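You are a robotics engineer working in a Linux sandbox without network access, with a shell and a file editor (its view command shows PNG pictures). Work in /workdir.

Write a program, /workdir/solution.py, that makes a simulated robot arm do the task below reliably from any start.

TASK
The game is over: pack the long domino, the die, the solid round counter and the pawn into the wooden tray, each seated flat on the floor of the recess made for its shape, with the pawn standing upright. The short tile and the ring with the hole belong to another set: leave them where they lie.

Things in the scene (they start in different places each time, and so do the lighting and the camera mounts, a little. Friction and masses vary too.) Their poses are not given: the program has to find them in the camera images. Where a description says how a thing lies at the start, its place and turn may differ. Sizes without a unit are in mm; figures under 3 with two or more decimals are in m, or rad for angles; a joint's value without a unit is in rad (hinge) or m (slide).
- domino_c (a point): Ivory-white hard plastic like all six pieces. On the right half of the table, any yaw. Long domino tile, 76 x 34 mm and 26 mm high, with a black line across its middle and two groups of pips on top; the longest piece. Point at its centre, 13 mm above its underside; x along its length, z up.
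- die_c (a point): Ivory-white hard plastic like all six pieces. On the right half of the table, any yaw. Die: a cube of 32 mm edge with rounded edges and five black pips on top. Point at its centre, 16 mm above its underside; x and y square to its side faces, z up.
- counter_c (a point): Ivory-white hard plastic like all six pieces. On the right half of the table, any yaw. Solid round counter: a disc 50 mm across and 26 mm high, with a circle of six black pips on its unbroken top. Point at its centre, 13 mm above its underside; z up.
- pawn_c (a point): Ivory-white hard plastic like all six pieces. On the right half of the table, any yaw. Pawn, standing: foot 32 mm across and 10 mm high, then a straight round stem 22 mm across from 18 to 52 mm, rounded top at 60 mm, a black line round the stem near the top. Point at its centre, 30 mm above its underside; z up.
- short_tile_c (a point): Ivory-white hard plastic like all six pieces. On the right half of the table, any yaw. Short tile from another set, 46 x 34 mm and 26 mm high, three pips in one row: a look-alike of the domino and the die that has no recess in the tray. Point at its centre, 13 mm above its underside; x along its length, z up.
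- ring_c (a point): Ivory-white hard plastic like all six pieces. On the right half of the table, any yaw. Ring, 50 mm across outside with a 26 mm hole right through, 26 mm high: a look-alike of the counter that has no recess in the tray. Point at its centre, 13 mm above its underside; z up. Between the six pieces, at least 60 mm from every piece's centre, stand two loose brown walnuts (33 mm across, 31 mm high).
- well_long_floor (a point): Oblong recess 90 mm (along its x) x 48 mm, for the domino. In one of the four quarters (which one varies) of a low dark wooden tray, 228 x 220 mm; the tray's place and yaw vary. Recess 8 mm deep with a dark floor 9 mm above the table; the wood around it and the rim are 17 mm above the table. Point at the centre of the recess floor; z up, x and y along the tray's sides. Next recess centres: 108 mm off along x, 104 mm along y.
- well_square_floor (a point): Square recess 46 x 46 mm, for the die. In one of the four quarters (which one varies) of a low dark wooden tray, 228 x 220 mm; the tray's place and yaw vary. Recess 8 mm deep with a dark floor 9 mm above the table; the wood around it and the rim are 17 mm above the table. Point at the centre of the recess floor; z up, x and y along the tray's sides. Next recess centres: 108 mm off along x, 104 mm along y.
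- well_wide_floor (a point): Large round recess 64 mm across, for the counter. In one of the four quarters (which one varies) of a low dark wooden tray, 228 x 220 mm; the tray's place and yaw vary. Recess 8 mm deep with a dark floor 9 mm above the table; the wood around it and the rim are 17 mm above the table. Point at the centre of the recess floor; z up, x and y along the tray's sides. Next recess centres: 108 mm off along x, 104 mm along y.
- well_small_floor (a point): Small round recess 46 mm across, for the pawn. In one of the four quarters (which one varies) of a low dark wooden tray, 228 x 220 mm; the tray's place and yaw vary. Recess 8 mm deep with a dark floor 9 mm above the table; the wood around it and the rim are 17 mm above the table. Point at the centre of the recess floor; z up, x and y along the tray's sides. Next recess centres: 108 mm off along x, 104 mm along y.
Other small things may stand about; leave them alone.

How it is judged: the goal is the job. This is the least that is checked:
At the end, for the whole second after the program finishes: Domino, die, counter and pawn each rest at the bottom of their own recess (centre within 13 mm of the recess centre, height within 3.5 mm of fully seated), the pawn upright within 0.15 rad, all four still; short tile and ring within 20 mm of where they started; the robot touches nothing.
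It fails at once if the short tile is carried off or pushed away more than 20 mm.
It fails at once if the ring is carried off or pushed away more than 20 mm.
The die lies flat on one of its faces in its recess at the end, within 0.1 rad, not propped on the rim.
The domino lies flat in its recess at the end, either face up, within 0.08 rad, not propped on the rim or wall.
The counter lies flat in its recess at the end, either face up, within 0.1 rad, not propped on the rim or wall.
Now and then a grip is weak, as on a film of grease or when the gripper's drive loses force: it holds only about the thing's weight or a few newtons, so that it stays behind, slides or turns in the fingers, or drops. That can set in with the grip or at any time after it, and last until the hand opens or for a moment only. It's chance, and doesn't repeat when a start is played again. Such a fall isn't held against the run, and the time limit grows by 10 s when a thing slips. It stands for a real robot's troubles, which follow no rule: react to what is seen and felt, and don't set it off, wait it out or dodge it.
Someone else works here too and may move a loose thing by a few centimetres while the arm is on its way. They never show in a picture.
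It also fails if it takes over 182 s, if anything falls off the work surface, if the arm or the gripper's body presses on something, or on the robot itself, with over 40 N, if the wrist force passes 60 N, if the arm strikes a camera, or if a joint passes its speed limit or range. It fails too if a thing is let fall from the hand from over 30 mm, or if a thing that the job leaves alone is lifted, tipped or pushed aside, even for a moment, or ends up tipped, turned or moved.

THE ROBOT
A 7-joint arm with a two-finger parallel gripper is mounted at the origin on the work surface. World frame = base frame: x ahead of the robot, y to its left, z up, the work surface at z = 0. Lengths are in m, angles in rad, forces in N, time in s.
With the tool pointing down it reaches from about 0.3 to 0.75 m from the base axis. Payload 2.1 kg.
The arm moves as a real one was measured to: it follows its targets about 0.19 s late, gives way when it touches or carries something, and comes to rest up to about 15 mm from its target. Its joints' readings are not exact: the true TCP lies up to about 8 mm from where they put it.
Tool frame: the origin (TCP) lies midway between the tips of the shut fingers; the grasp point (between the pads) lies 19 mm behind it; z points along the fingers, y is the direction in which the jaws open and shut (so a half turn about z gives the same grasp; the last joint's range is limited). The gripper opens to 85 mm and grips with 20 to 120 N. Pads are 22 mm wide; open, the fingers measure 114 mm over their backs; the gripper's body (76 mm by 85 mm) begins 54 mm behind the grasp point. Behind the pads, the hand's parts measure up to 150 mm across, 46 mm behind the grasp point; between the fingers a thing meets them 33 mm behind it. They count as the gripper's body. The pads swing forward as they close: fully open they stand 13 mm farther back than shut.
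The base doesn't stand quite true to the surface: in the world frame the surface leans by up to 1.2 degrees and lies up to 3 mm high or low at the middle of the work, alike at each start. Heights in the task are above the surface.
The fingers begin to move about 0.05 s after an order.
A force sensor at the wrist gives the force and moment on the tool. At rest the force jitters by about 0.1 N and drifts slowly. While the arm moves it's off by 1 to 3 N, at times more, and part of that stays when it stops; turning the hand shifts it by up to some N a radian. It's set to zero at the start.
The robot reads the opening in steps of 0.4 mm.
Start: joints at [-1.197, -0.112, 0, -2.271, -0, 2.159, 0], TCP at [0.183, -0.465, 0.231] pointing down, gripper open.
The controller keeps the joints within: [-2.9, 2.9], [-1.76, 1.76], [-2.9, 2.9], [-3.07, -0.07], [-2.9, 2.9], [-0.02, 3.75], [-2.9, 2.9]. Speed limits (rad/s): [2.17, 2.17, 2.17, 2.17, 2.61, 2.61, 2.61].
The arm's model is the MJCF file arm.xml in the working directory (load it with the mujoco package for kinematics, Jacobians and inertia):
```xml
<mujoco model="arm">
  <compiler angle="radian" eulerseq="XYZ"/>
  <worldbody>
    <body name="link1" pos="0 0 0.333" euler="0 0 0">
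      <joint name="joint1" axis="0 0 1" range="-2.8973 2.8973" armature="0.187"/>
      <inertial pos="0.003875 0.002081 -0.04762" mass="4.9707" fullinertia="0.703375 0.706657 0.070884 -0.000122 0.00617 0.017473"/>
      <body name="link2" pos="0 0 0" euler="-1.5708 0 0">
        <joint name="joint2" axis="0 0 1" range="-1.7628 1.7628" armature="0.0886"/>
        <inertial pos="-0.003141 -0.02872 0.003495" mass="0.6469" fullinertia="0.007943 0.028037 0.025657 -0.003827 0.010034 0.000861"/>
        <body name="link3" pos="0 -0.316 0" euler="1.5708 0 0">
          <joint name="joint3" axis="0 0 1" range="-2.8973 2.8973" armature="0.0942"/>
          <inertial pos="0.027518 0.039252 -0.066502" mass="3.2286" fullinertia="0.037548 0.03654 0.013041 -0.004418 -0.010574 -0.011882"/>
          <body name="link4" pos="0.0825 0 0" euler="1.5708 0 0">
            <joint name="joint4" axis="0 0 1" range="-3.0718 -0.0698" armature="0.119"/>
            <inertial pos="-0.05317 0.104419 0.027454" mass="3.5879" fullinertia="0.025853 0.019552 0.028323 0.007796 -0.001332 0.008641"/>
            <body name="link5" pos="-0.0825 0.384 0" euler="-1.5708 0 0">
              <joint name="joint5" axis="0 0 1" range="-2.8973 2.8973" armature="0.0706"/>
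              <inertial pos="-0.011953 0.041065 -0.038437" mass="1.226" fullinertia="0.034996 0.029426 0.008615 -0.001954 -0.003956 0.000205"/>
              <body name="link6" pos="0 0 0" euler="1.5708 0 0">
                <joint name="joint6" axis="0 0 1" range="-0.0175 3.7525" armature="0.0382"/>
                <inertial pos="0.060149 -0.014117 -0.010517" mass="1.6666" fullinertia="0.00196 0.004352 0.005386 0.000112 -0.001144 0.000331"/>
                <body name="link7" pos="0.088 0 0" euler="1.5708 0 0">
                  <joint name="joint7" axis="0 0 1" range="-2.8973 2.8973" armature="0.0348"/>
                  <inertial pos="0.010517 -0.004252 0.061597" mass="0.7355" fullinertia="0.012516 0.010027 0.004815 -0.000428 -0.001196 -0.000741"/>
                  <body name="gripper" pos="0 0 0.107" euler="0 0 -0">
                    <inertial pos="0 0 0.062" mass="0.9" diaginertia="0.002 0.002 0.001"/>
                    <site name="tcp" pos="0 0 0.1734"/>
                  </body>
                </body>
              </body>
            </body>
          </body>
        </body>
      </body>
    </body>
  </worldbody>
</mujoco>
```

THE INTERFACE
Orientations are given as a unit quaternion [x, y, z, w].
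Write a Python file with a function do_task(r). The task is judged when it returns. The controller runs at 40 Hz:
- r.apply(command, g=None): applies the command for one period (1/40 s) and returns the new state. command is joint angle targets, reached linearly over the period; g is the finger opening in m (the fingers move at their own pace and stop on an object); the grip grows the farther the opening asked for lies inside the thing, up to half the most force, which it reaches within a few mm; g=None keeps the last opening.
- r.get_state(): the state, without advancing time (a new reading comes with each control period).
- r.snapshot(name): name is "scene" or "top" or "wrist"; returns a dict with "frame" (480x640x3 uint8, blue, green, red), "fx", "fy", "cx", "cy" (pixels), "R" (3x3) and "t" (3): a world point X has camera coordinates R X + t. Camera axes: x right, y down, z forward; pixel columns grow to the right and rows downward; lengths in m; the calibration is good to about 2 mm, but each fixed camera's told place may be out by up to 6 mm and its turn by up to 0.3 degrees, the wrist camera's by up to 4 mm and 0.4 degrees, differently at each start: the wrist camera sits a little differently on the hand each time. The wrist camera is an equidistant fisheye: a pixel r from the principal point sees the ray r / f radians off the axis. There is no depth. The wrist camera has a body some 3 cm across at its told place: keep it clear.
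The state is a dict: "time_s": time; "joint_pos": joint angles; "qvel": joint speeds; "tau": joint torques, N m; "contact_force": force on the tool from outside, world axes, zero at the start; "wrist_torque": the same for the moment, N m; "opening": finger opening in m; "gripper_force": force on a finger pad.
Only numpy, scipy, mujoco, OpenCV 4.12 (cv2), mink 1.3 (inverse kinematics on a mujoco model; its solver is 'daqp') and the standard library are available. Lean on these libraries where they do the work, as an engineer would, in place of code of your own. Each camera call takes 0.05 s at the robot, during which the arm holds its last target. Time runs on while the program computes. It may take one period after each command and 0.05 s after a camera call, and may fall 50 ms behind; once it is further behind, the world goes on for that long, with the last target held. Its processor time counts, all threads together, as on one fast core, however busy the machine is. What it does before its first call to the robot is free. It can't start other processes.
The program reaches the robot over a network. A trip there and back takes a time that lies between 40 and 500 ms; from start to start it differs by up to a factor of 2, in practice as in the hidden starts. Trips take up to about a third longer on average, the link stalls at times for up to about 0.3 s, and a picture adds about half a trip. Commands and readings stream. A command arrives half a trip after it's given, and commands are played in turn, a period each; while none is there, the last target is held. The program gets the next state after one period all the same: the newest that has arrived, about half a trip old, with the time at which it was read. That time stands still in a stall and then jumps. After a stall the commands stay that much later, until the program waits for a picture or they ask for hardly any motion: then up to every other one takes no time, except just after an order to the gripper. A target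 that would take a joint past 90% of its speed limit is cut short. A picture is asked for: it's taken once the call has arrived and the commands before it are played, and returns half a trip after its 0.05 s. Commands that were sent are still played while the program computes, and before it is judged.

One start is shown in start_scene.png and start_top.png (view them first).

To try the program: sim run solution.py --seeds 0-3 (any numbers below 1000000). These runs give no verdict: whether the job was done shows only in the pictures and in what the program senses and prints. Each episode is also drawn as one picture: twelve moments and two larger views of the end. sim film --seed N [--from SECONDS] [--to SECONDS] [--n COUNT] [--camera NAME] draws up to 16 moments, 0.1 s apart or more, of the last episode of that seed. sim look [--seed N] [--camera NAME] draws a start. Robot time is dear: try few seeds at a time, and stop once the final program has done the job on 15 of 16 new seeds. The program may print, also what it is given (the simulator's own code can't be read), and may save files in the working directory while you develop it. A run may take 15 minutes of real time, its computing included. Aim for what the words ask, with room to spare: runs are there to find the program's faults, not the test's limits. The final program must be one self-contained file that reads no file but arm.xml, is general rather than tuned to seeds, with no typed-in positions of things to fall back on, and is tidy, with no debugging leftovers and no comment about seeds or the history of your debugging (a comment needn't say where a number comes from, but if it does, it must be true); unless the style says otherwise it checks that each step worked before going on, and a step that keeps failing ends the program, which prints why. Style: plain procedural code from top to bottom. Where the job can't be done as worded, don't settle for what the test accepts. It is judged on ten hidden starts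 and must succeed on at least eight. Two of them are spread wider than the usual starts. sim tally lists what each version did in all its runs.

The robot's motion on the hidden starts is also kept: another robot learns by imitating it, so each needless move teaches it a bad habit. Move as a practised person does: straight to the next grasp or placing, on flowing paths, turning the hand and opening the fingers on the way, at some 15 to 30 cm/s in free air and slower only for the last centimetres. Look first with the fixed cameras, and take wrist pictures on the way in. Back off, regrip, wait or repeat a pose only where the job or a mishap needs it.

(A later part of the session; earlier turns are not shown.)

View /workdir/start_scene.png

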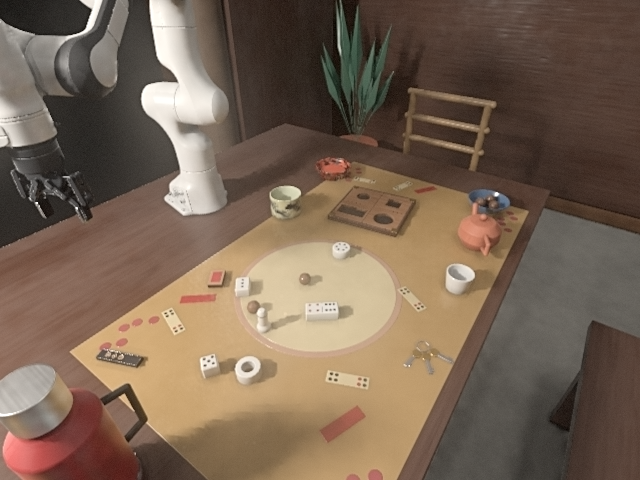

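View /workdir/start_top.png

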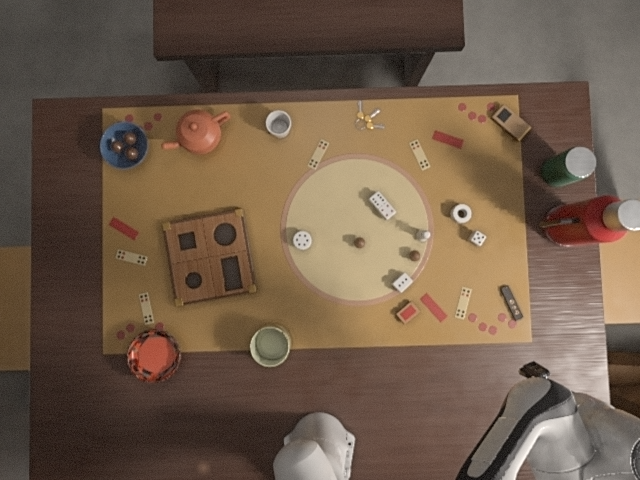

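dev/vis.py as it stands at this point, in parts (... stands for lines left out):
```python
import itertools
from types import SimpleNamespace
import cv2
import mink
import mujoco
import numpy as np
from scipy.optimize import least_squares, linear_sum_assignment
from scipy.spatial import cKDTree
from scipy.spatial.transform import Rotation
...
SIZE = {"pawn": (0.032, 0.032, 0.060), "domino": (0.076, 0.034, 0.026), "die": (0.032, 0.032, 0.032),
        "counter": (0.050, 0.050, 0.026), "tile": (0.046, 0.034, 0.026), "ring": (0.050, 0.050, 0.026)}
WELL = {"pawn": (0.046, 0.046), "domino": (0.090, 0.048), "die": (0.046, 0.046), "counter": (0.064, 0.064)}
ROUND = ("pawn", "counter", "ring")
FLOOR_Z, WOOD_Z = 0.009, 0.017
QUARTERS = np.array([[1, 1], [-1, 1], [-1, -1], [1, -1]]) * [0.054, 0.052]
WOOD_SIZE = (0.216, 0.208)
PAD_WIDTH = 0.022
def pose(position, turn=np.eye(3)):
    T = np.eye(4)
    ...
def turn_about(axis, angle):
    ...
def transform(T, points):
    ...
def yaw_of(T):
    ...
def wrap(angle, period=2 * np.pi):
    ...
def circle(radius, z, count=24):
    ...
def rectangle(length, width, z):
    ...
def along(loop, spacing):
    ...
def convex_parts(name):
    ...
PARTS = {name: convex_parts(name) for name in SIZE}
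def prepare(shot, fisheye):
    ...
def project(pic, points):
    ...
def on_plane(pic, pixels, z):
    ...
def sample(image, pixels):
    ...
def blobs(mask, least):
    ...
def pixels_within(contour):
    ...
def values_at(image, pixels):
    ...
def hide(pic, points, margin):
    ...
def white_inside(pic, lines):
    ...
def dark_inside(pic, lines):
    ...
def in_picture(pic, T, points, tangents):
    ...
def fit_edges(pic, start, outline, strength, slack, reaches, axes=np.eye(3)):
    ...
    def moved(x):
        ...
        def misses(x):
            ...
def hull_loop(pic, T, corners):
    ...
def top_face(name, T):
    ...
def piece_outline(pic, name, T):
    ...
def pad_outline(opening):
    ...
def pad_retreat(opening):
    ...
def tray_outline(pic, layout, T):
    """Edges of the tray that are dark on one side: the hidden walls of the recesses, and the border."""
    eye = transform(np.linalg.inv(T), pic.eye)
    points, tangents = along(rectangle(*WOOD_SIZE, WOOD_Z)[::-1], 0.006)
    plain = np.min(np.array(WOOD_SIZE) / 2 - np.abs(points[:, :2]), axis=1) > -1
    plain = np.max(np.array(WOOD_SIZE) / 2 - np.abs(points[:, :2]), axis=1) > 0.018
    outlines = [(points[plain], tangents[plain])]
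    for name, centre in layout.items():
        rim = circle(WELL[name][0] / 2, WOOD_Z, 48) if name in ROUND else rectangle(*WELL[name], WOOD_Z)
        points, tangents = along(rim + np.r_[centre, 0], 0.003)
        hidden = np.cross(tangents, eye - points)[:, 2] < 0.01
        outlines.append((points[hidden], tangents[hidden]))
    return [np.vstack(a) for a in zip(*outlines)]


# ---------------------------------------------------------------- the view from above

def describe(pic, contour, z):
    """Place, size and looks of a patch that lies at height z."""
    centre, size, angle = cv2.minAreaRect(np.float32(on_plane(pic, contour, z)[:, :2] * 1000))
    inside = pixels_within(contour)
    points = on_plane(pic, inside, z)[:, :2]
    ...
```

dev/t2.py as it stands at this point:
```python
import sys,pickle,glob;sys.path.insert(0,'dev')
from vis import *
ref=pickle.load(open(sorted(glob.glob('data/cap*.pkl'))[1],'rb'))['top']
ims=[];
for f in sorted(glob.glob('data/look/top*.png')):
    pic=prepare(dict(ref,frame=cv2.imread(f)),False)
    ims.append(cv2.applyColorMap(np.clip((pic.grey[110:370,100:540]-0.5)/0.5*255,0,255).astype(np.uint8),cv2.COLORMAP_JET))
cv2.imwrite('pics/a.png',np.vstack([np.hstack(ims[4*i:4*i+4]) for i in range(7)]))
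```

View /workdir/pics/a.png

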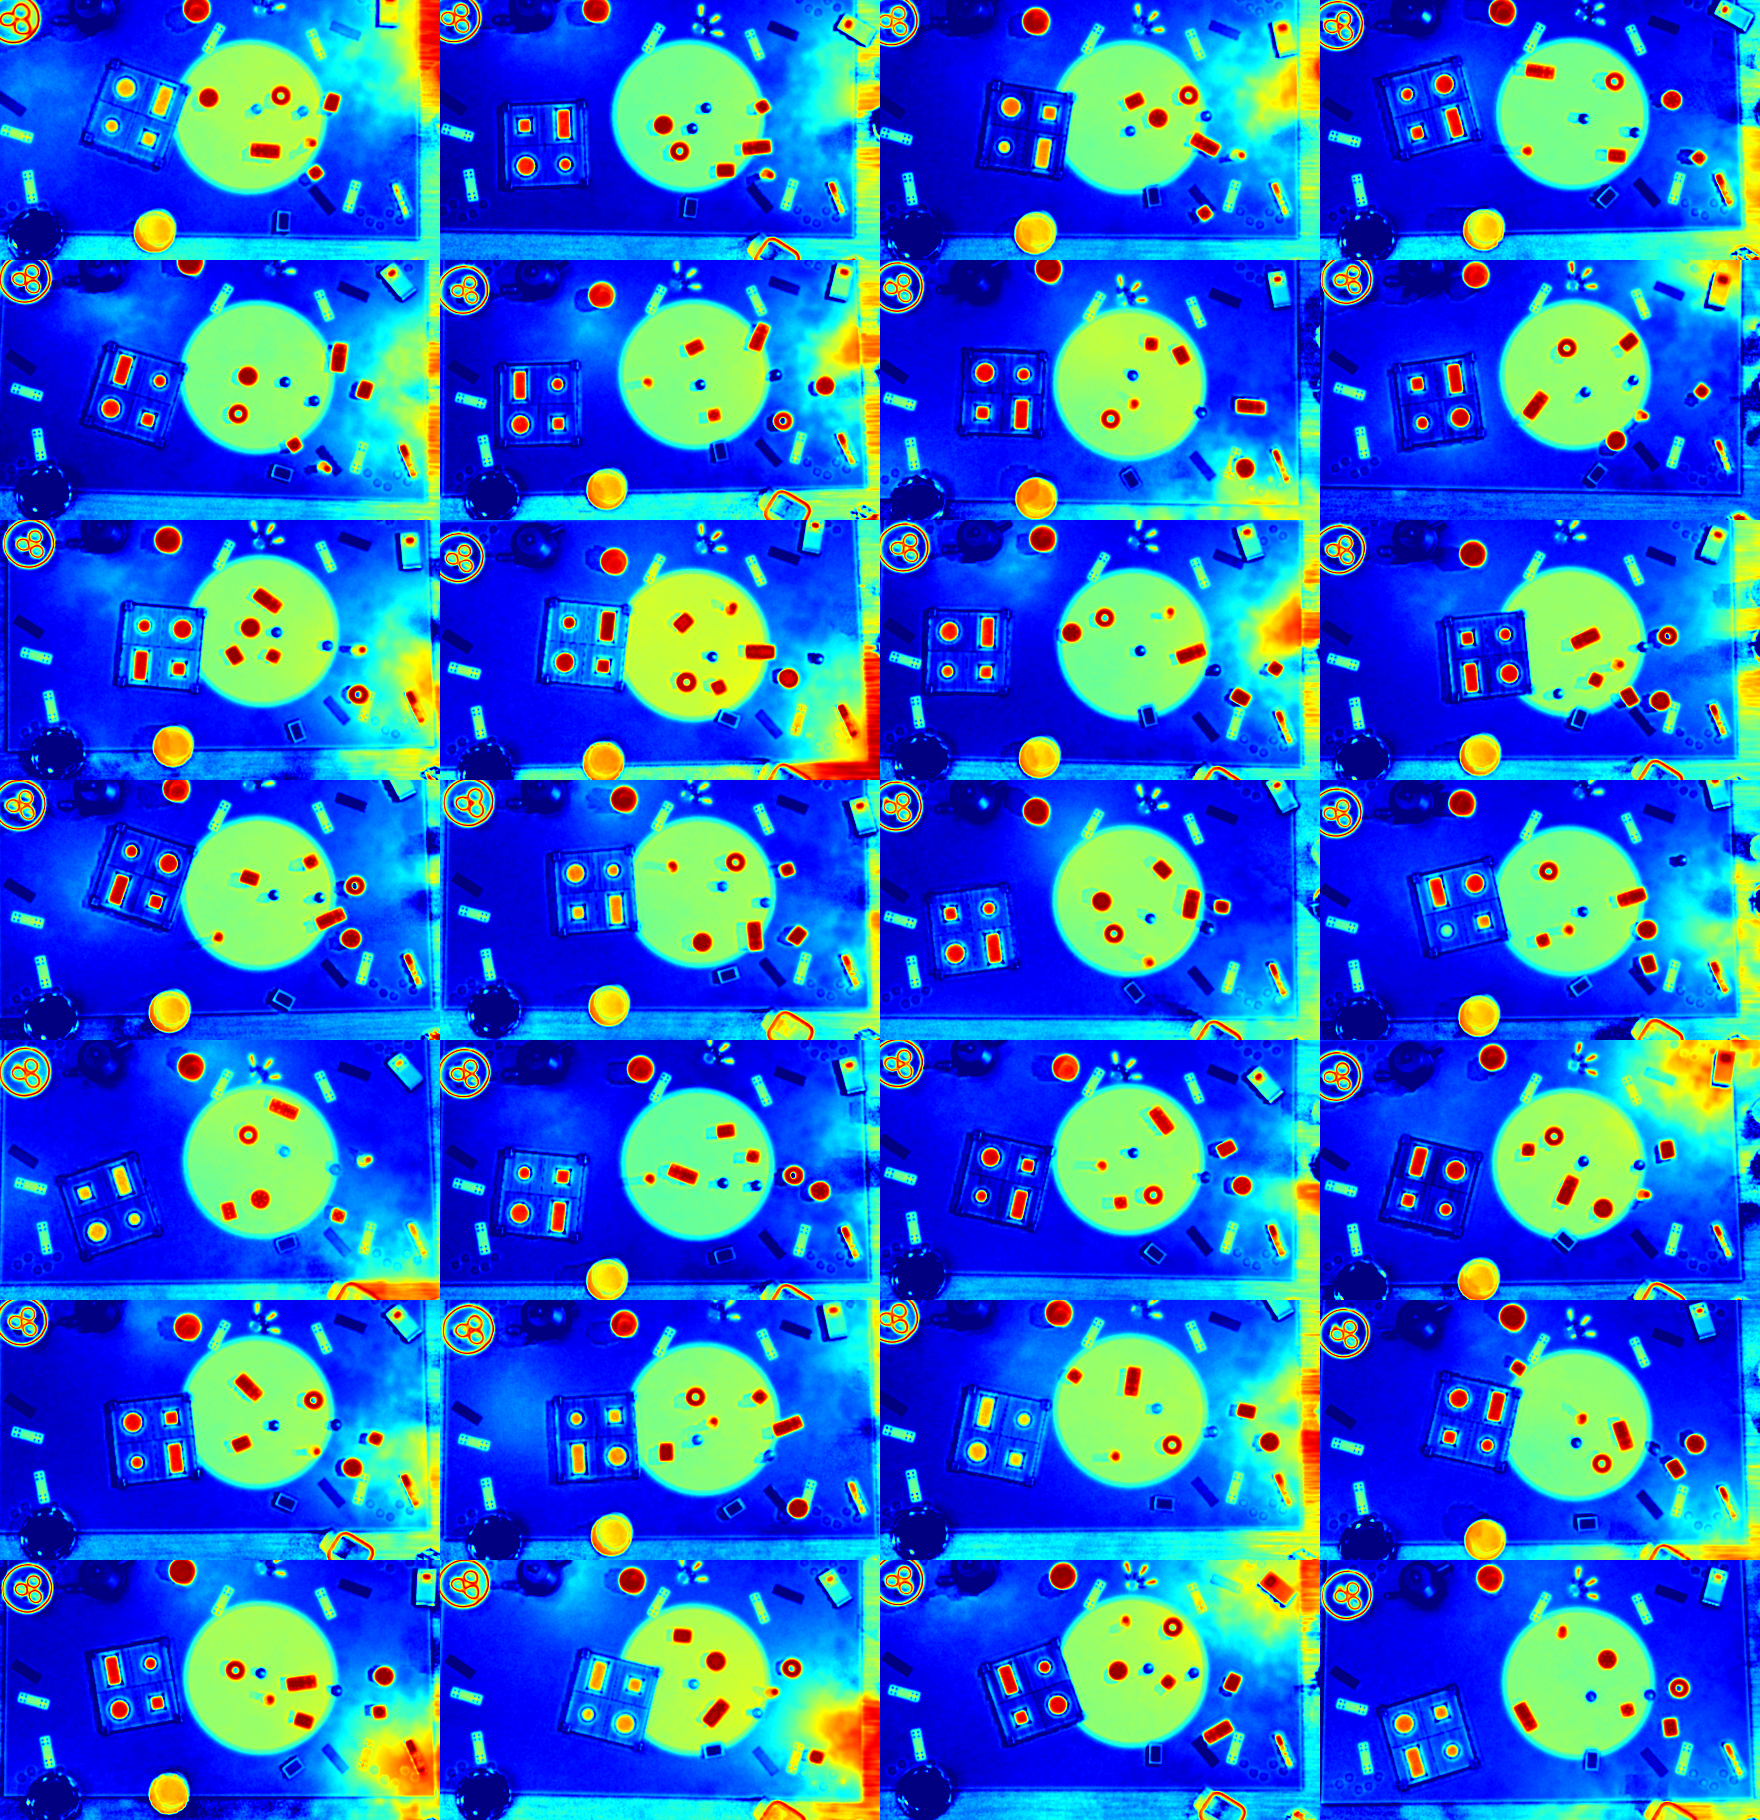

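```bash
cd /workdir; python - <<'E'
s=open('dev/vis.py').read()
s=s[:s.index('# ---------------------------------------------------------------- the view from above')]
s=s.replace('''    plain = np.min(np.array(WOOD_SIZE) / 2 - np.abs(points[:, :2]), axis=1) > -1
''','')
s+='''def best_shift(pic, T, outline, strength, reach, stride):
    """Slide an outline over the picture. Returns the best score and the pose, moved level, that gives it."""
    pixels, normals = in_picture(pic, T, *outline(T))
    steps = np.arange(-reach, reach + 1, stride)
    shifts = np.stack(np.meshgrid(steps, steps), -1).reshape(-1, 1, 2)
    every = max(len(pixels) // 40, 1)
    across = stride * 0.75 * np.array([-1, 1])[:, None] * normals[::every, None]
    lines = (shifts + pixels[::every])[:, :, None] + across
    edge = np.clip(strength(pic, lines.reshape(len(shifts), -1, 2, 2)), 0, 1)
    return edge


# ---------------------------------------------------------------- the view from above

def white_mask(pic):
    """Pixels that are bright and greyer than the ground around them."""
    small = np.uint8(255 * cv2.resize(pic.grey, None, fx=1 / 4, fy=1 / 4, interpolation=cv2.INTER_AREA))
    ground = cv2.resize(cv2.medianBlur(small, 55 if pic.fisheye else 13), pic.grey.shape[::-1]) / np.float32(255)
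    return (pic.grey > np.maximum(0.80, 0.35 + 0.65 * ground)) & (pic.clear > 0)


def describe(pic, contour, z):
    """Place, size and looks of a patch that lies at height z."""
    centre, size, angle = cv2.minAreaRect(np.float32(on_plane(pic, contour, z)[:, :2] * 1000))
    inside, xy = pixels_within(contour), np.array(centre) / 1000
    grey, light = values_at(pic.grey, inside), values_at(pic.light, inside)
    core = np.argsort(np.linalg.norm(on_plane(pic, inside, z)[:, :2] - xy, axis=1))[:max(len(inside) // 7, 1)]
    return SimpleNamespace(
        xy=xy, size=np.sort(size)[::-1] / 1000, yaw=np.radians(angle) + (np.pi / 2 if size[1] > size[0] else 0),
        pixel=inside.mean(0), light=np.median(light), grey=np.percentile(grey, 80),
        hole=np.mean(grey[core] < np.percentile(grey, 80) - 0.1))


def within_reach(xy):
    return xy[0] > 0.15 and 0.28 < np.hypot(*xy) < 0.80


def find_tray(pic):
    """The tray's pose and the centre of each piece's recess in the tray's frame, or None."""
    around = cv2.morphologyEx(pic.light, cv2.MORPH_CLOSE, np.ones((33, 33), np.uint8))
    dark = cv2.morphologyEx(np.uint8(pic.light < 0.72 * around), cv2.MORPH_OPEN, np.ones((7, 7), np.uint8))
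    wells = [describe(pic, c, WOOD_Z) for c in blobs(dark, 100)]
    wells = [w for w in wells if within_reach(w.xy) and w.size[0] < 0.11]
    best = (0.05, None)
    for oblong, quarter in itertools.product([w for w in wells if w.size[0] > 1.4 * w.size[1]], (0, 1)):
        turn = turn_about("z", oblong.yaw)
        places = oblong.xy + (QUARTERS - QUARTERS[quarter]) @ turn[:2, :2].T
        gaps, nearest = cKDTree([w.xy for w in wells]).query(places)
        if gaps.sum() < best[0]:
            best = (gaps.sum(), (pose(np.r_[places.mean(0), 0], turn), quarter, [wells[i] for i in nearest]))
    if best[1] is None:
        return None
    start, quarter, wells = best[1]
    others = sorted(set(range(4)) - {quarter}, key=lambda i: -wells[i].size.prod())
    fits = []
    for small in (others[1:], others[:0:-1]):
        layout = dict(zip(("domino", "counter", "die", "pawn"), QUARTERS[[quarter, others[0], *small]]))
        T, score = fit_edges(pic, start, lambda T: tray_outline(pic, layout, T), dark_inside,
                             [0.01, 0.01, 0, 0, 0, 0.1], (4, 3))
        corners = np.r_[layout["die"], 0] + rectangle(0.036, 0.036, WOOD_Z)
        fits.append((sample(pic.light, project(pic, transform(T, corners))[None]).mean(), T, layout))
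    return min(fits, key=lambda fit: fit[0])[1:]


def white_patches(pic):
    patches = [describe(pic, c, 0.026) for c in blobs(white_mask(pic), 4)]
    return [p for p in patches if within_reach(p.xy) and p.light > 105 and p.size[0] < 0.1]


def unlikeness(patch, name):
    """How badly a patch in the view from above suits a piece that lies as it did at the start."""
    size = (0.024, 0.018) if name == "pawn" else SIZE[name][:2]
    return (np.abs(patch.size - size).sum() / (0.015 if name == "pawn" else 0.006)
            + 3 * (name != "pawn") * abs(patch.hole - (name == "ring"))
            + max(0.93 - patch.grey, 0) / 0.05 + max(165 - patch.light, 0) / 20)


def find_pieces(pic):
    """Poses of the six pieces."""
    patches = white_patches(pic)
    cost = np.array([[unlikeness(patch, name) for patch in patches] for name in SIZE]).reshape(len(SIZE), -1)
    found = {}
    for i, j in zip(*linear_sum_assignment(cost)):
        name, patch = list(SIZE)[i], patches[j]
        xy = on_plane(pic, patch.pixel, 0.045)[0, :2] if name == "pawn" else patch.xy
        found[name] = pose(np.r_[xy, SIZE[name][2] / 2], turn_about("z", patch.yaw))
    return found, cost
'''
open('dev/vis.py','w').write(s)
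E
cat > dev/t2.py <<'E'
import sys,pickle,glob,time;sys.path.insert(0,'dev')
from vis import *
np.set_printoptions(precision=1,suppress=True,linewidth=160)
caps=[pickle.load(open(f,'rb'))['top'] for f in sorted(glob.glob('data/cap*.pkl'))]
shots=caps+[dict(caps[1],frame=cv2.imread(f)) for f in sorted(glob.glob('data/look/top*.png'))]
ims=[];allp=[]
for k,sh in enumerate(shots):
    t=time.time();pic=prepare(sh,False);tr=find_tray(pic);P,cost=find_pieces(pic);t=time.time()-t
    im=sh['frame'].copy()
    i,j=linear_sum_assignment(cost);c=cost[i,j];mg=[]
    for a,b in zip(i,j):
        c2=cost.copy();c2[a,b]=99;mg.append(c2[linear_sum_assignment(c2)].sum()-c.sum())
    xy=np.array([T[:2,3] for T in P.values()]);allp.append(xy);d=np.linalg.norm(xy[:,None]-xy,axis=2)+np.eye(len(xy))
    print(k,'%.2f'%t,tr is not None,c,np.array(mg),'mind %.0f'%(d.min()*1000))
    for n,T in P.items():
        u=project(pic,T[None,:3,3])[0].astype(int);cv2.putText(im,n[:3],(u[0]-12,u[1]-12),0,.4,(255,0,0))
    if tr:
        for n,c in tr[1].items():
            u=project(pic,transform(tr[0],np.r_[c,0.017][None]))[0].astype(int);cv2.putText(im,n[:3],(u[0]-12,u[1]+3),0,.4,(0,255,255))
    ims.append(im[130:360,110:530])
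allp=np.vstack(allp);print(allp.min(0)*1000,allp.max(0)*1000,np.hypot(*allp.T).max())
for b in range(2):cv2.imwrite(f'pics/{"ab"[b]}.png',np.vstack([np.hstack(ims[36*b+4*i:36*b+4*i+4]) for i in range(9)]))
E
python dev/t2.py
```

View /workdir/pics/a.png

```text
0 0.06 True [2.6 1.  0.7 0.3 1.1 0.6] [0.6 8.8 0.6 3.8 2.9 5.6] mind 82
1 0.05 False [0.6 1.1 0.2 0.4 1.  0.2] [5.7 7.3 4.9 3.8 3.8 5.7] mind 122
2 0.04 False [1.1 1.  1.3 1.  1.4 0.9] [0.7 6.8 0.7 3.9 2.  5.1] mind 97
3 0.05 True [1.3 1.3 1.1 0.5 1.3 0.2] [2.  8.7 2.  3.5 3.5 6. ] mind 74
4 0.04 False [0.6 1.8 1.  0.5 0.9 0.5] [2.3 9.  2.3 4.4 3.7 5.6] mind 81
5 0.05 True [2.3 2.2 0.5 0.3 1.  0.8] [2.3 5.2 3.2 4.4 2.4 5.2] mind 73
6 0.04 False [0.4 1.1 0.7 0.5 0.6 0. ] [3.5 9.4 3.5 4.8 3.8 6. ] mind 78
7 0.05 False [0.4 0.7 1.6 0.1 1.  1.1] [2.7 8.6 2.3 4.7 2.3 4.7] mind 88
8 0.04 False [0.6 1.3 1.2 0.4 1.1 0.3] [0.6 1.5 1.4 2.2 1.3 5.4] mind 107
9 0.04 False [0.6 0.4 0.5 0.7 0.2 0.3] [ 4.2 10.   4.2  5.   4.2  6. ] mind 95
10 0.05 True [0.4 1.5 0.9 0.2 0.9 1.3] [3.1 6.3 3.1 3.5 3.5 4.1] mind 73
11 0.07 True [1.4 1.2 0.5 0.3 1.6 0.1] [0.2 1.  4.2 3.8 2.9 6. ] mind 92
12 0.06 True [0.7 1.4 1.1 0.5 1.3 0.8] [2.9 8.7 3.1 4.1 3.8 5.3] mind 84
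13 0.04 False [2.6 1.  1.  0.5 1.1 0.7] [1.2 8.6 1.7 4.  3.5 5.6] mind 75
14 0.05 True [1.1 1.2 0.5 0.5 1.  1. ] [3.1 8.7 3.1 4.2 4.2 5.1] mind 79
15 0.04 False [0.5 1.  0.5 1.  1.1 0.4] [3.2 7.  3.2 3.2 3.2 5.9] mind 164
16 0.04 False [2.2 1.4 1.2 0.5 1.2 0.5] [0.8 7.1 1.9 4.2 3.4 6. ] mind 97
17 0.05 True [0.4 0.5 0.7 0.5 0.4 0.9] [4.1 8.2 4.1 5.4 4.1 6. ] mind 149
18 0.05 True [0.6 0.7 0.7 0.5 0.8 1.2] [1.7 9.1 3.8 5.  4.  6. ] mind 74
19 0.04 False [1.9 1.3 0.2 0.4 1.6 0.9] [2.2 8.4 2.2 2.9 2.9 5. ] mind 93
20 0.04 False [1.8 1.5 1.1 0.5 1.2 2. ] [1.2 4.7 2.1 4.2 3.6 4.8] mind 85
21 0.05 True [0.6 1.5 1.6 0.9 1.4 1.3] [0.1 3.2 0.  1.5 0.4 4.1] mind 105
22 0.04 False [0.5 1.5 1.1 0.5 1.2 0.7] [3.3 8.8 3.3 3.9 3.3 5.6] mind 98
23 0.06 True [1.4 1.1 1.  0.3 1.2 0.8] [1.7 7.4 1.7 4.2 3.6 4.6] mind 71
24 0.04 False [0.6 1.1 1.1 0.5 1.1 0.8] [2.3 8.7 2.3 4.  3.2 5.3] mind 77
25 0.04 False [0.8 1.4 0.9 0.5 1.4 0.4] [1.8 8.7 1.8 3.5 3.4 5.9] mind 115
26 0.04 False [1.6 1.8 1.4 0.5 1.4 0.5] [1.8 5.7 1.8 3.9 2.6 5.7] mind 84
27 0.05 True [0.8 1.1 1.3 0.5 1.2 0.9] [1.6 6.8 1.6 3.8 3.3 5. ] mind 74
28 0.03 False [1.6 1.  1.1 0.9 2.3 0.7] [1.1 4.7 3.1 4.7 1.5 5.6] mind 91
29 0.05 True [0.6 1.3 0.6 0.5 0.7 1.1] [2.5 7.  2.5 4.7 4.  4.7] mind 83
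30 0.05 True [0.4 1.  1.1 0.1 0.6 0.7] [3.2 7.4 3.2 5.3 3.8 5.4] mind 90
31 0.04 False [1.5 1.7 0.6 0.5 1.1 0.5] [0.6 6.4 2.  4.4 2.9 5.9] mind 79
32 0.04 False [0.2 0.9 1.6 0.5 1.2 0.6] [3.9 6.8 2.6 4.  2.6 5.5] mind 100
33 0.05 True [0.3 1.4 1.8 0.9 0.7 0.6] [3.4 7.8 2.9 5.3 2.9 5.9] mind 82
34 0.03 False [0.4 1.3 1.6 0.5 1.4 0.5] [2.1 5.7 2.9 4.1 3.  6. ] mind 105
35 0.05 True [0.8 1.2 1.3 0.4 1.1 0.9] [1.5 8.7 1.5 3.7 3.  6. ] mind 87
36 0.05 True [0.3 1.6 1.5 0.5 1.8 0.7] [2.3 1.2 0.7 2.5 0.7 5.3] mind 97
37 0.05 False [1.3 1.6 1.4 0.4 1.2 1.2] [0.1 1.6 0.1 2.1 0.4 4.3] mind 115
38 0.06 True [0.8 1.5 1.  0.4 1.  0.9] [3.  9.1 3.  4.2 3.8 5.3] mind 130
39 0.05 True [1.4 1.7 2.4 0.5 1.3 0.8] [1.  6.4 1.  4.1 2.7 5.4] mind 110
40 0.05 True [1.1 1.3 0.2 0.4 1.  0.7] [1.6 8.4 1.6 4.3 4.3 4.7] mind 86
41 0.04 False [2.3 1.1 1.1 0.5 1.2 0.5] [2.  8.  2.  3.8 3.1 5.6] mind 100
42 0.07 True [2.3 1.9 1.8 1.2 1.6 1.1] [2.  7.8 2.  3.7 2.6 5.6] mind 85
43 0.05 True [1.7 0.9 0.7 0.4 0.4 0.4] [2.1 6.8 2.1 5.5 4.  6. ] mind 66
44 0.05 True [0.4 0.8 0.8 0.4 1.  0.2] [2.3 5.3 3.4 4.  3.8 5.6] mind 79
45 0.03 False [0.4 1.7 1.1 0.5 1.3 0.5] [3.1 8.8 3.1 3.7 3.5 6. ] mind 88
46 0.03 False [0.2 1.8 0.9 0.4 1.3 1.7] [0.7 3.4 0.3 2.2 0.4 3.7] mind 120
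47 0.04 False [1.7 1.4 0.5 0.6 1.4 0.8] [2.1 7.  2.1 4.3 4.3 5.6] mind 105
48 0.04 False [1.2 1.1 0.2 0.4 1.4 0.4] [2.6 8.  2.6 3.2 3.2 6. ] mind 111
49 0.04 True [1.9 1.1 1.6 1.  2.2 1.7] [1.2 0.3 1.  4.9 1.  5.2] mind 167
50 0.03 False [1.  1.7 1.2 0.4 1.4 0.6] [1.  8.2 1.  3.6 2.5 5.6] mind 126
51 0.05 True [0.5 1.1 3.3 0.4 1.5 0.6] [2.6 7.6 2.6 3.9 3.2 5.7] mind 132
52 0.05 True [1.5 0.7 0.9 0.3 3.6 1. ] [0.9 5.7 0.9 0.  0.  3.2] mind 68
53 0.05 True [2.7 1.7 1.2 0.  1.4 0.7] [2.  3.3 2.  3.9 3.2 5.4] mind 73
54 0.05 True [0.8 1.7 1.2 0.  1.4 1.1] [1.6 5.4 1.6 4.  3.1 4.8] mind 77
55 0.03 False [1.2 1.7 1.4 0.5 1.3 0.8] [1.  5.4 1.4 4.  2.3 5.5] mind 106
56 0.05 False [0.8 1.1 0.2 0.8 0.5 0.4] [0.2 4.7 1.5 2.8 0.8 6. ] mind 81
57 0.03 False [0.7 0.7 1.2 0.  1.1 0.7] [1.8 2.5 2.2 2.5 0.3 4.9] mind 73
58 0.05 True [0.3 0.8 0.8 0.  0.8 2. ] [2.2 9.1 3.7 3.9 3.8 3.9] mind 87
59 0.08 True [0.9 1.6 0.7 0.3 1.  0.5] [0.5 0.3 2.6 0.7 1.9 3.6] mind 103
60 0.05 True [0.8 1.3 1.1 0.4 2.1 1. ] [0.8 5.6 1.3 1.8 1.3 4.8] mind 86
61 0.05 True [2.3 2.7 2.1 0.4 1.3 1.9] [2.2 8.8 2.2 3.6 3.2 4.6] mind 70
62 0.06 True [0.7 1.3 1.9 0.1 1.  0.9] [0.9 3.2 1.8 4.5 2.7 5. ] mind 84
63 0.04 False [0.5 0.8 0.8 0.9 0.4 0.4] [3.7 7.5 3.6 5.8 3.6 6. ] mind 77
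64 0.04 False [0.6 1.1 1.3 0.4 1.4 0.8] [2.8 8.2 2.8 3.7 3.2 5.3] mind 70
65 0.04 True [1.6 0.9 0.9 0.4 1.2 0.9] [0.4 6.5 2.6 3.6 3.1 5. ] mind 90
66 0.05 True [1.3 1.8 1.1 0.9 1.4 2.4] [1.2 8.9 1.2 3.8 3.  4.2] mind 92
67 0.05 True [0.8 1.7 1.1 0.4 1.4 1.4] [0.2 2.5 2.2 0.5 1.  2.6] mind 64
68 0.05 True [0.7 1.5 1.2 0.5 1.3 0.4] [2.  2.9 2.1 3.7 2.2 5.3] mind 80
69 0.04 False [0.3 0.7 1.1 0.4 1.6 1.2] [3.5 8.5 3.5 3.3 3.3 4.6] mind 100
70 0.03 False [2.7 1.1 1.5 0.4 1.3 0.9] [0.1 3.7 1.3 3.4 2.3 5.2] mind 78
71 0.04 False [1.7 1.6 1.7 0.4 1.6 0.9] [1.7 7.  1.7 3.2 2.8 5. ] mind 96
[ 160.1 -700.6] [768.3  46. ] 0.7871512379442146
```

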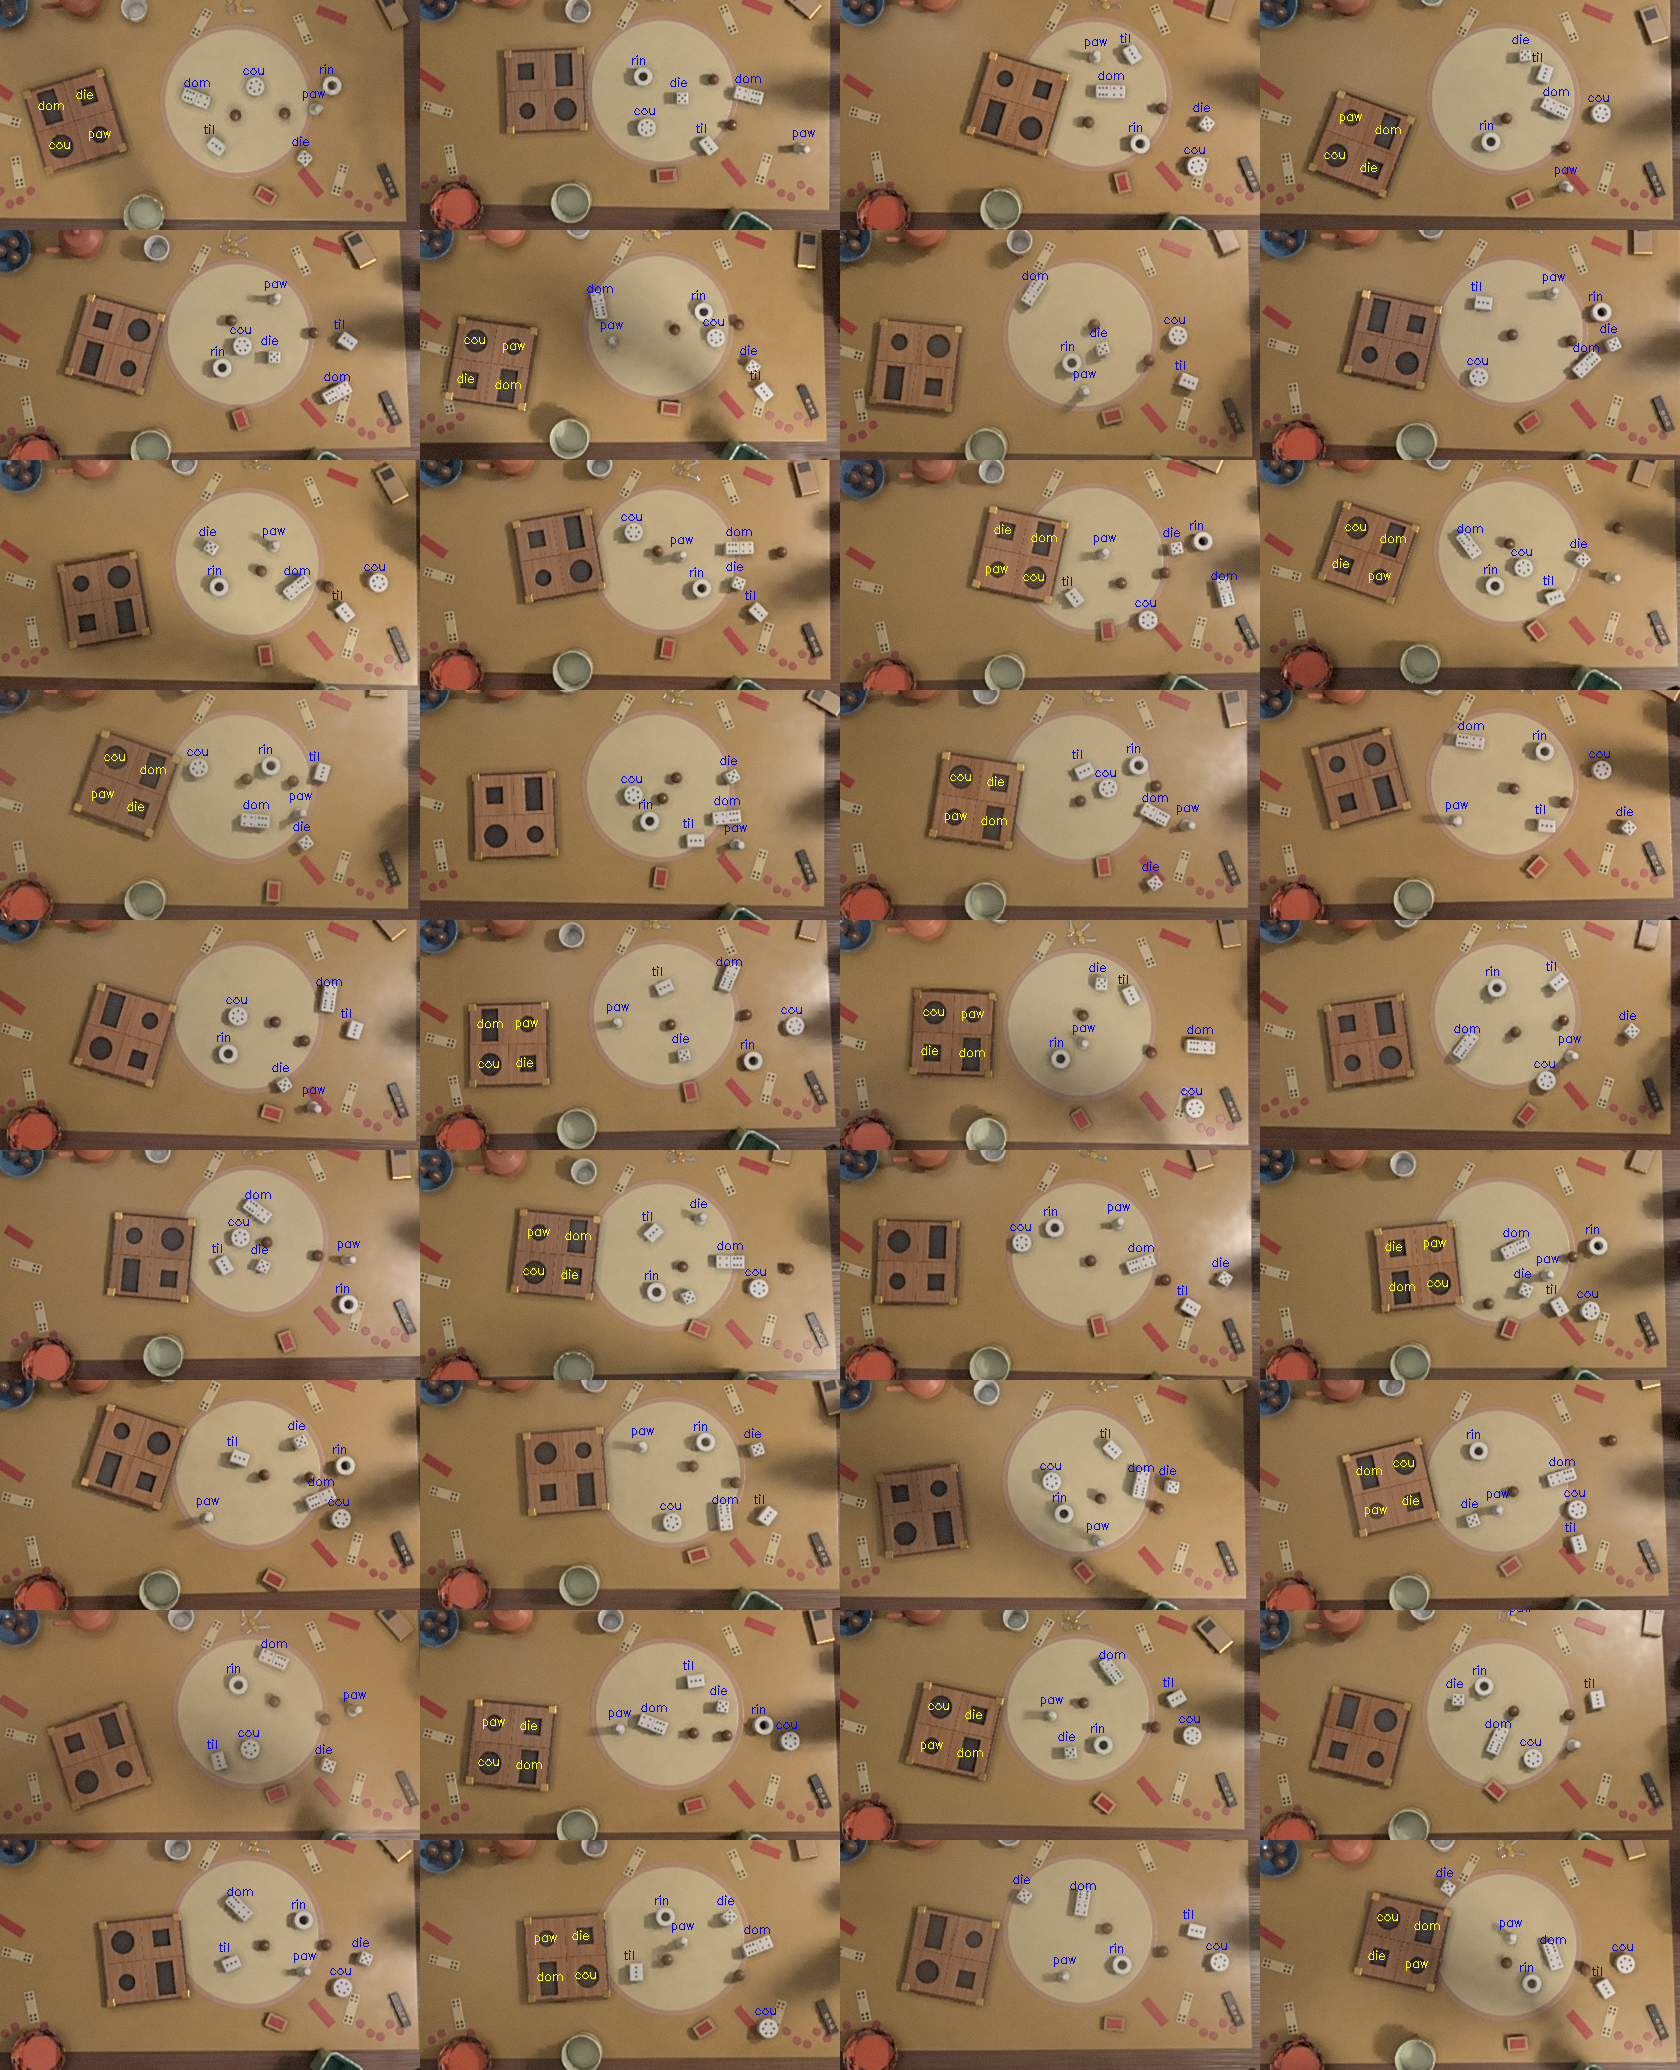

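```bash
cd /workdir; python - <<'E'
s=open('dev/vis.py').read()
s=s.replace("1.4 * w.size[1]], (0, 1))","1.4 * w.size[1]], range(4))")
s=s.replace('''    core = np.argsort''','''    fringe = values_at(pic.light, (inside[:, None] + 2 * np.int32(np.sign(QUARTERS))).reshape(-1, 2))
    core = np.argsort''')
s=s.replace('''grey=np.percentile(grey, 80),
''','''grey=np.percentile(grey, 80),
        contrast=1 - np.percentile(fringe, 5) / np.percentile(fringe, 95), ground=np.median(fringe),
''')
s=s.replace("p.light > 105 and","p.light > 105 and p.contrast > 0.15 and")
s=s.replace("max(165 - patch.light, 0) / 20)","max(165 - patch.light, 0) / 20 + max(0.7 - patch.ground / patch.light, 0) / 0.05)")
s=s.replace("return xy[0] > 0.15 and 0.28 < np.hypot(*xy) < 0.80","return xy[0] > 0.2 and 0.28 < np.hypot(*xy) < 0.80")
open('dev/vis.py','w').write(s)
E
cat >> dev/t2.py <<'E'
E
python dev/t2.py | awk '{print}' | cut -c1-90 | tail -73
cat > dev/t3.py <<'E'
import sys,pickle,glob,time;sys.path.insert(0,'dev')
from vis import *
np.set_printoptions(precision=2,suppress=True,linewidth=160)
for f in sorted(glob.glob('data/cap*.pkl')):
    d=pickle.load(open(f,'rb'));pic=prepare(d['top'],False);sc=prepare(d['scene'],False);P,_=find_pieces(pic);print(f)
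    for p in white_patches(pic):
        n=[k for k in P if np.linalg.norm(P[k][:2,3]-p.xy)<.02]
        if n and n!=['pawn']:continue
        u=project(sc,on_plane(pic,p.pixel,.05))[0];g=u+np.stack(np.meshgrid(*[np.arange(-6,7)]*2),-1)
        print('  ',n,p.xy,'%.2f %.2f %.2f'%(p.contrast,p.ground/p.light,sample(sc.grey,g).max()))
E
python dev/t3.py
```

```text
0 0.07 True [2.6 1.  0.7 0.3 1.1 0.6] [0.6 8.8 0.6 3.8 2.9 5.6] mind 82
1 0.09 True [0.6 1.1 0.2 0.4 1.  0.2] [5.7 7.3 4.9 3.8 3.8 5.7] mind 122
2 0.07 True [1.1 1.  1.3 1.  1.4 0.9] [0.7 6.8 0.7 3.9 2.  5.1] mind 97
3 0.06 True [1.3 1.3 1.1 0.5 1.3 0.2] [2.  8.7 2.  3.5 3.5 6. ] mind 74
4 0.07 True [0.6 1.8 1.  0.5 0.9 0.5] [2.3 9.  2.3 4.4 3.7 5.6] mind 81
5 0.06 True [2.3 2.2 0.5 0.3 1.  0.8] [2.6 8.9 3.9 4.6 4.3 5.2] mind 73
6 0.07 True [0.4 1.1 0.7 0.5 0.6 0. ] [3.5 9.4 3.5 4.8 3.8 6. ] mind 78
7 0.07 True [0.4 0.7 1.6 0.1 1.  1.1] [2.7 8.6 2.3 4.7 2.3 4.7] mind 88
8 0.07 True [0.6 1.3 1.2 0.4 1.1 0.3] [0.6 5.2 1.4 3.4 1.6 6. ] mind 107
9 0.07 True [0.6 0.4 0.5 0.7 0.2 0.3] [ 4.2 10.   4.2  5.   4.2  6. ] mind 95
10 0.06 True [0.4 1.5 0.9 0.2 0.9 1.3] [3.1 6.3 3.1 3.5 3.5 4.1] mind 73
11 0.10 True [1.6 1.2 0.5 0.3 1.6 0.1] [1.1 1.  4.2 3.8 3.8 6. ] mind 92
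12 0.08 True [0.7 1.4 1.1 0.5 1.3 0.8] [2.9 8.7 3.1 4.1 3.8 5.3] mind 84
13 0.07 True [2.6 1.  1.  0.5 1.1 0.7] [1.2 8.6 1.7 4.  3.5 5.6] mind 75
14 0.07 True [1.1 1.2 0.5 0.5 1.  1. ] [3.1 8.7 3.1 4.2 4.2 5.1] mind 79
15 0.07 True [0.5 1.  0.5 1.  1.1 0.4] [3.2 7.  3.2 3.2 3.2 5.9] mind 164
16 0.07 True [2.2 1.4 1.2 0.5 1.2 0.5] [0.8 7.1 1.9 4.2 3.4 6. ] mind 97
17 0.07 True [0.4 0.5 0.7 0.5 0.4 0.9] [4.1 8.2 4.1 5.4 4.1 6. ] mind 149
18 0.07 True [0.6 0.7 0.7 0.5 0.8 1.2] [1.7 9.1 3.8 5.  4.  6. ] mind 74
19 0.07 True [1.9 1.3 0.2 0.4 1.6 0.9] [2.2 8.4 2.2 2.9 2.9 5. ] mind 93
20 0.07 True [1.8 1.5 1.1 0.5 1.2 2. ] [1.2 4.7 2.1 4.2 3.6 4.8] mind 85
21 0.08 True [0.7 1.5 1.6 0.9 1.4 1.3] [0.5 3.9 0.  1.5 0.4 4.1] mind 105
22 0.07 True [0.5 1.5 1.1 0.5 1.2 0.7] [3.3 8.8 3.3 3.9 3.3 5.6] mind 98
23 0.07 True [1.4 1.1 1.  0.3 1.2 0.8] [1.7 7.4 1.7 4.2 3.6 4.6] mind 71
24 0.07 True [0.6 1.1 1.1 0.5 1.1 0.8] [2.3 8.7 2.3 4.  3.2 5.3] mind 77
25 0.07 True [0.8 1.4 0.9 0.5 1.4 0.4] [1.8 8.7 1.8 3.5 3.4 5.9] mind 115
26 0.07 True [1.6 1.8 1.4 0.5 1.4 0.5] [1.8 5.7 1.8 3.9 2.6 5.7] mind 84
27 0.07 True [0.8 1.1 1.3 0.5 1.2 0.9] [1.6 6.8 1.6 3.8 3.3 5. ] mind 74
28 0.06 True [1.6 1.  1.1 0.9 2.3 0.7] [1.1 6.9 3.1 5.  3.2 5.6] mind 91
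29 0.07 True [0.6 1.3 0.6 0.5 0.7 1.1] [2.5 7.  2.5 4.7 4.  4.7] mind 83
30 0.07 True [0.4 1.  1.1 0.1 0.6 0.7] [3.2 7.4 3.2 5.3 3.8 5.4] mind 90
31 0.07 True [1.5 1.7 0.6 0.5 1.1 0.5] [0.6 6.4 2.  4.4 2.9 5.9] mind 79
32 0.07 True [0.2 0.9 1.6 0.5 1.2 0.6] [3.9 6.8 2.6 4.  2.6 5.5] mind 100
33 0.07 True [0.3 1.4 1.8 0.9 0.7 0.6] [3.4 7.8 2.9 5.3 2.9 5.9] mind 82
34 0.07 True [0.4 1.3 1.6 0.5 1.4 0.5] [2.1 5.7 2.9 4.1 3.  6. ] mind 105
35 0.06 True [0.8 1.2 1.3 0.4 1.1 0.9] [1.5 8.7 1.5 3.7 3.  6. ] mind 87
36 0.07 True [0.3 1.6 1.5 0.5 1.8 0.7] [3.3 7.9 2.7 3.4 2.7 5.6] mind 97
37 0.08 True [1.3 1.6 1.4 0.4 1.2 1.2] [0.3 1.6 0.1 2.1 0.4 4.3] mind 115
38 0.07 True [0.8 1.5 1.  0.4 1.  0.9] [3.  9.1 3.  4.2 3.8 5.3] mind 130
39 0.06 True [1.4 1.7 2.4 0.5 1.3 0.8] [1.  6.4 1.  4.1 2.7 5.4] mind 110
40 0.07 True [1.1 1.3 0.2 0.4 1.  0.7] [1.6 8.4 1.6 4.3 4.3 4.7] mind 86
41 0.07 True [2.3 1.1 1.1 0.5 1.2 0.5] [2.  8.  2.  3.8 3.1 5.6] mind 100
42 0.11 True [2.3 1.9 1.8 1.2 1.6 1.1] [2.  7.8 2.  3.7 2.6 5.6] mind 85
43 0.08 True [1.7 0.9 0.7 0.4 0.4 0.4] [2.1 6.8 2.1 5.5 4.  6. ] mind 66
44 0.07 True [0.4 0.8 0.8 0.4 1.  0.2] [2.4 5.3 3.4 4.  3.8 5.6] mind 79
45 0.07 True [0.4 1.7 1.1 0.5 1.3 0.5] [3.1 8.8 3.1 3.7 3.5 6. ] mind 88
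46 0.07 True [1.  1.8 0.9 0.4 1.3 1.7] [0.1 3.4 0.3 2.2 0.4 3.7] mind 120
47 0.08 True [1.7 1.4 0.5 0.6 1.4 0.8] [2.1 7.  2.1 4.3 4.3 5.6] mind 105
48 0.07 True [1.2 1.1 0.2 0.4 1.4 0.4] [2.6 8.  2.6 3.2 3.2 6. ] mind 111
49 0.06 True [3.  1.1 1.6 1.  2.2 1.7] [0.9 0.3 0.9 3.7 0.9 5.2] mind 167
50 0.06 True [1.  1.7 1.2 0.4 1.4 0.6] [1.  8.2 1.  3.6 2.5 5.6] mind 126
51 0.07 True [0.5 1.1 3.3 0.4 1.5 0.6] [2.6 7.6 2.6 3.9 3.2 5.7] mind 132
52 0.06 True [1.5 0.7 0.9 0.3 3.6 1. ] [0.9 6.5 0.9 0.  0.  3.2] mind 68
53 0.06 True [2.7 1.7 1.2 0.  1.4 0.7] [2.  3.3 2.  3.9 3.2 5.4] mind 73
54 0.07 True [0.8 1.7 1.2 0.  1.4 1.1] [1.6 5.4 1.6 4.  3.1 4.8] mind 77
55 0.06 True [1.2 1.7 1.4 0.5 1.3 0.8] [1.  5.4 1.4 4.  2.3 5.5] mind 106
56 0.09 True [0.8 1.1 0.2 0.8 0.5 0.4] [0.5 4.7 1.5 2.8 0.8 6. ] mind 81
57 0.06 True [0.7 0.7 1.2 0.  1.1 0.7] [2.1 6.  2.2 4.4 3.2 5.9] mind 73
58 0.07 True [0.3 0.8 0.8 0.  0.8 2. ] [3.7 9.1 3.7 3.9 3.8 3.9] mind 87
59 0.11 True [0.9 1.6 0.7 0.3 1.  0.5] [0.5 0.3 2.6 0.7 1.9 3.6] mind 103
60 0.07 True [0.8 1.3 1.1 0.4 2.1 1. ] [1.2 6.  1.7 1.8 1.7 4.8] mind 86
61 0.06 True [2.3 2.7 2.1 0.4 1.3 1.9] [2.2 8.8 2.2 3.6 3.2 4.6] mind 70
62 0.07 True [0.7 1.3 1.9 0.1 1.  0.9] [0.9 3.2 1.8 4.5 2.7 5. ] mind 84
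63 0.07 True [0.5 0.8 0.8 0.9 0.4 0.4] [3.7 7.5 3.6 5.8 3.6 6. ] mind 77
64 0.07 True [0.6 1.1 1.3 0.4 1.4 0.8] [2.8 8.2 2.8 3.7 3.2 5.3] mind 70
65 0.06 True [1.6 0.9 0.9 0.4 1.2 0.9] [1.8 6.5 3.1 3.6 3.5 5. ] mind 90
66 0.08 True [1.3 1.8 1.1 0.9 1.4 2.4] [1.2 8.9 1.2 3.8 3.  4.2] mind 92
67 0.07 True [0.8 1.7 1.1 0.4 1.4 1.4] [0.2 3.8 2.2 0.5 2.  2.6] mind 64
68 0.07 True [0.7 1.5 1.2 0.5 1.3 0.4] [2.1 2.9 2.1 3.7 2.2 5.3] mind 80
69 0.07 True [0.3 0.7 1.1 0.4 1.6 1.2] [3.5 8.5 3.5 3.3 3.3 4.6] mind 100
70 0.05 False [2.8 1.1 1.5 0.4 1.3 0.9] [0.4 3.7 1.1 3.4 2.5 5.2] mind 78
71 0.07 True [1.7 1.6 1.7 0.4 1.6 0.9] [1.7 7.  1.7 3.2 2.8 5. ] mind 96
[ 218.2 -675.6] [768.3  46. ] 0.7871512379442146
data/cap00_1097.pkl
   ['pawn'] [ 0.54 -0.32] 0.34 0.93 0.96
data/cap01_1102.pkl
   ['pawn'] [ 0.41 -0.52] 0.50 0.89 0.99
   [] [0.78 0.11] 0.48 0.96 0.98
data/cap02_1100.pkl
   [] [ 0.35 -0.52] 0.65 0.99 0.67
   ['pawn'] [ 0.66 -0.13] 0.44 0.95 0.99
data/cap03_1096.pkl
   ['pawn'] [ 0.33 -0.29] 0.52 0.87 0.98
data/cap04_1617.pkl
   ['pawn'] [ 0.65 -0.23] 0.44 0.95 0.96
   [] [ 0.77 -0.14] 0.20 0.93 0.78
data/cap05_1620.pkl
   [] [ 0.32 -0.53] 0.42 0.82 0.67
   ['pawn'] [0.52 0.01] 0.33 0.94 0.92
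data/cap06_1623.pkl
   ['pawn'] [ 0.41 -0.14] 0.38 0.95 0.97
data/cap07_1626.pkl
   [] [ 0.45 -0.6 ] 0.32 0.98 0.72
   ['pawn'] [ 0.66 -0.24] 0.41 0.97 0.99
data/cap08_2140.pkl
   [] [ 0.21 -0.56] 0.51 0.99 0.66
   [] [ 0.26 -0.73] 0.20 0.96 0.00
   [] [ 0.33 -0.38] 0.30 0.93 0.65
   [] [ 0.35 -0.52] 0.45 0.99 0.65
   ['pawn'] [ 0.61 -0.19] 0.41 0.95 0.96
data/cap09_2137.pkl
   [] [0.28 0.09] 0.50 0.87 0.90
   ['pawn'] [ 0.57 -0.17] 0.41 0.92 0.97
data/cap10_2143.pkl
   [] [0.28 0.09] 0.46 0.84 0.86
   [] [ 0.34 -0.52] 0.60 0.99 0.63
   [] [ 0.46 -0.6 ] 0.40 0.99 0.72
   ['pawn'] [ 0.57 -0.15] 0.42 0.96 0.99
data/cap11_2146.pkl
   ['pawn'] [ 0.22 -0.68] 0.16 0.92 0.67
   [] [ 0.23 -0.73] 0.19 0.96 0.00
   [] [ 0.32 -0.39] 0.30 0.95 0.64
   [] [ 0.34 -0.52] 0.57 0.99 0.64
   [] [ 0.48 -0.4 ] 0.51 0.99 0.99
```

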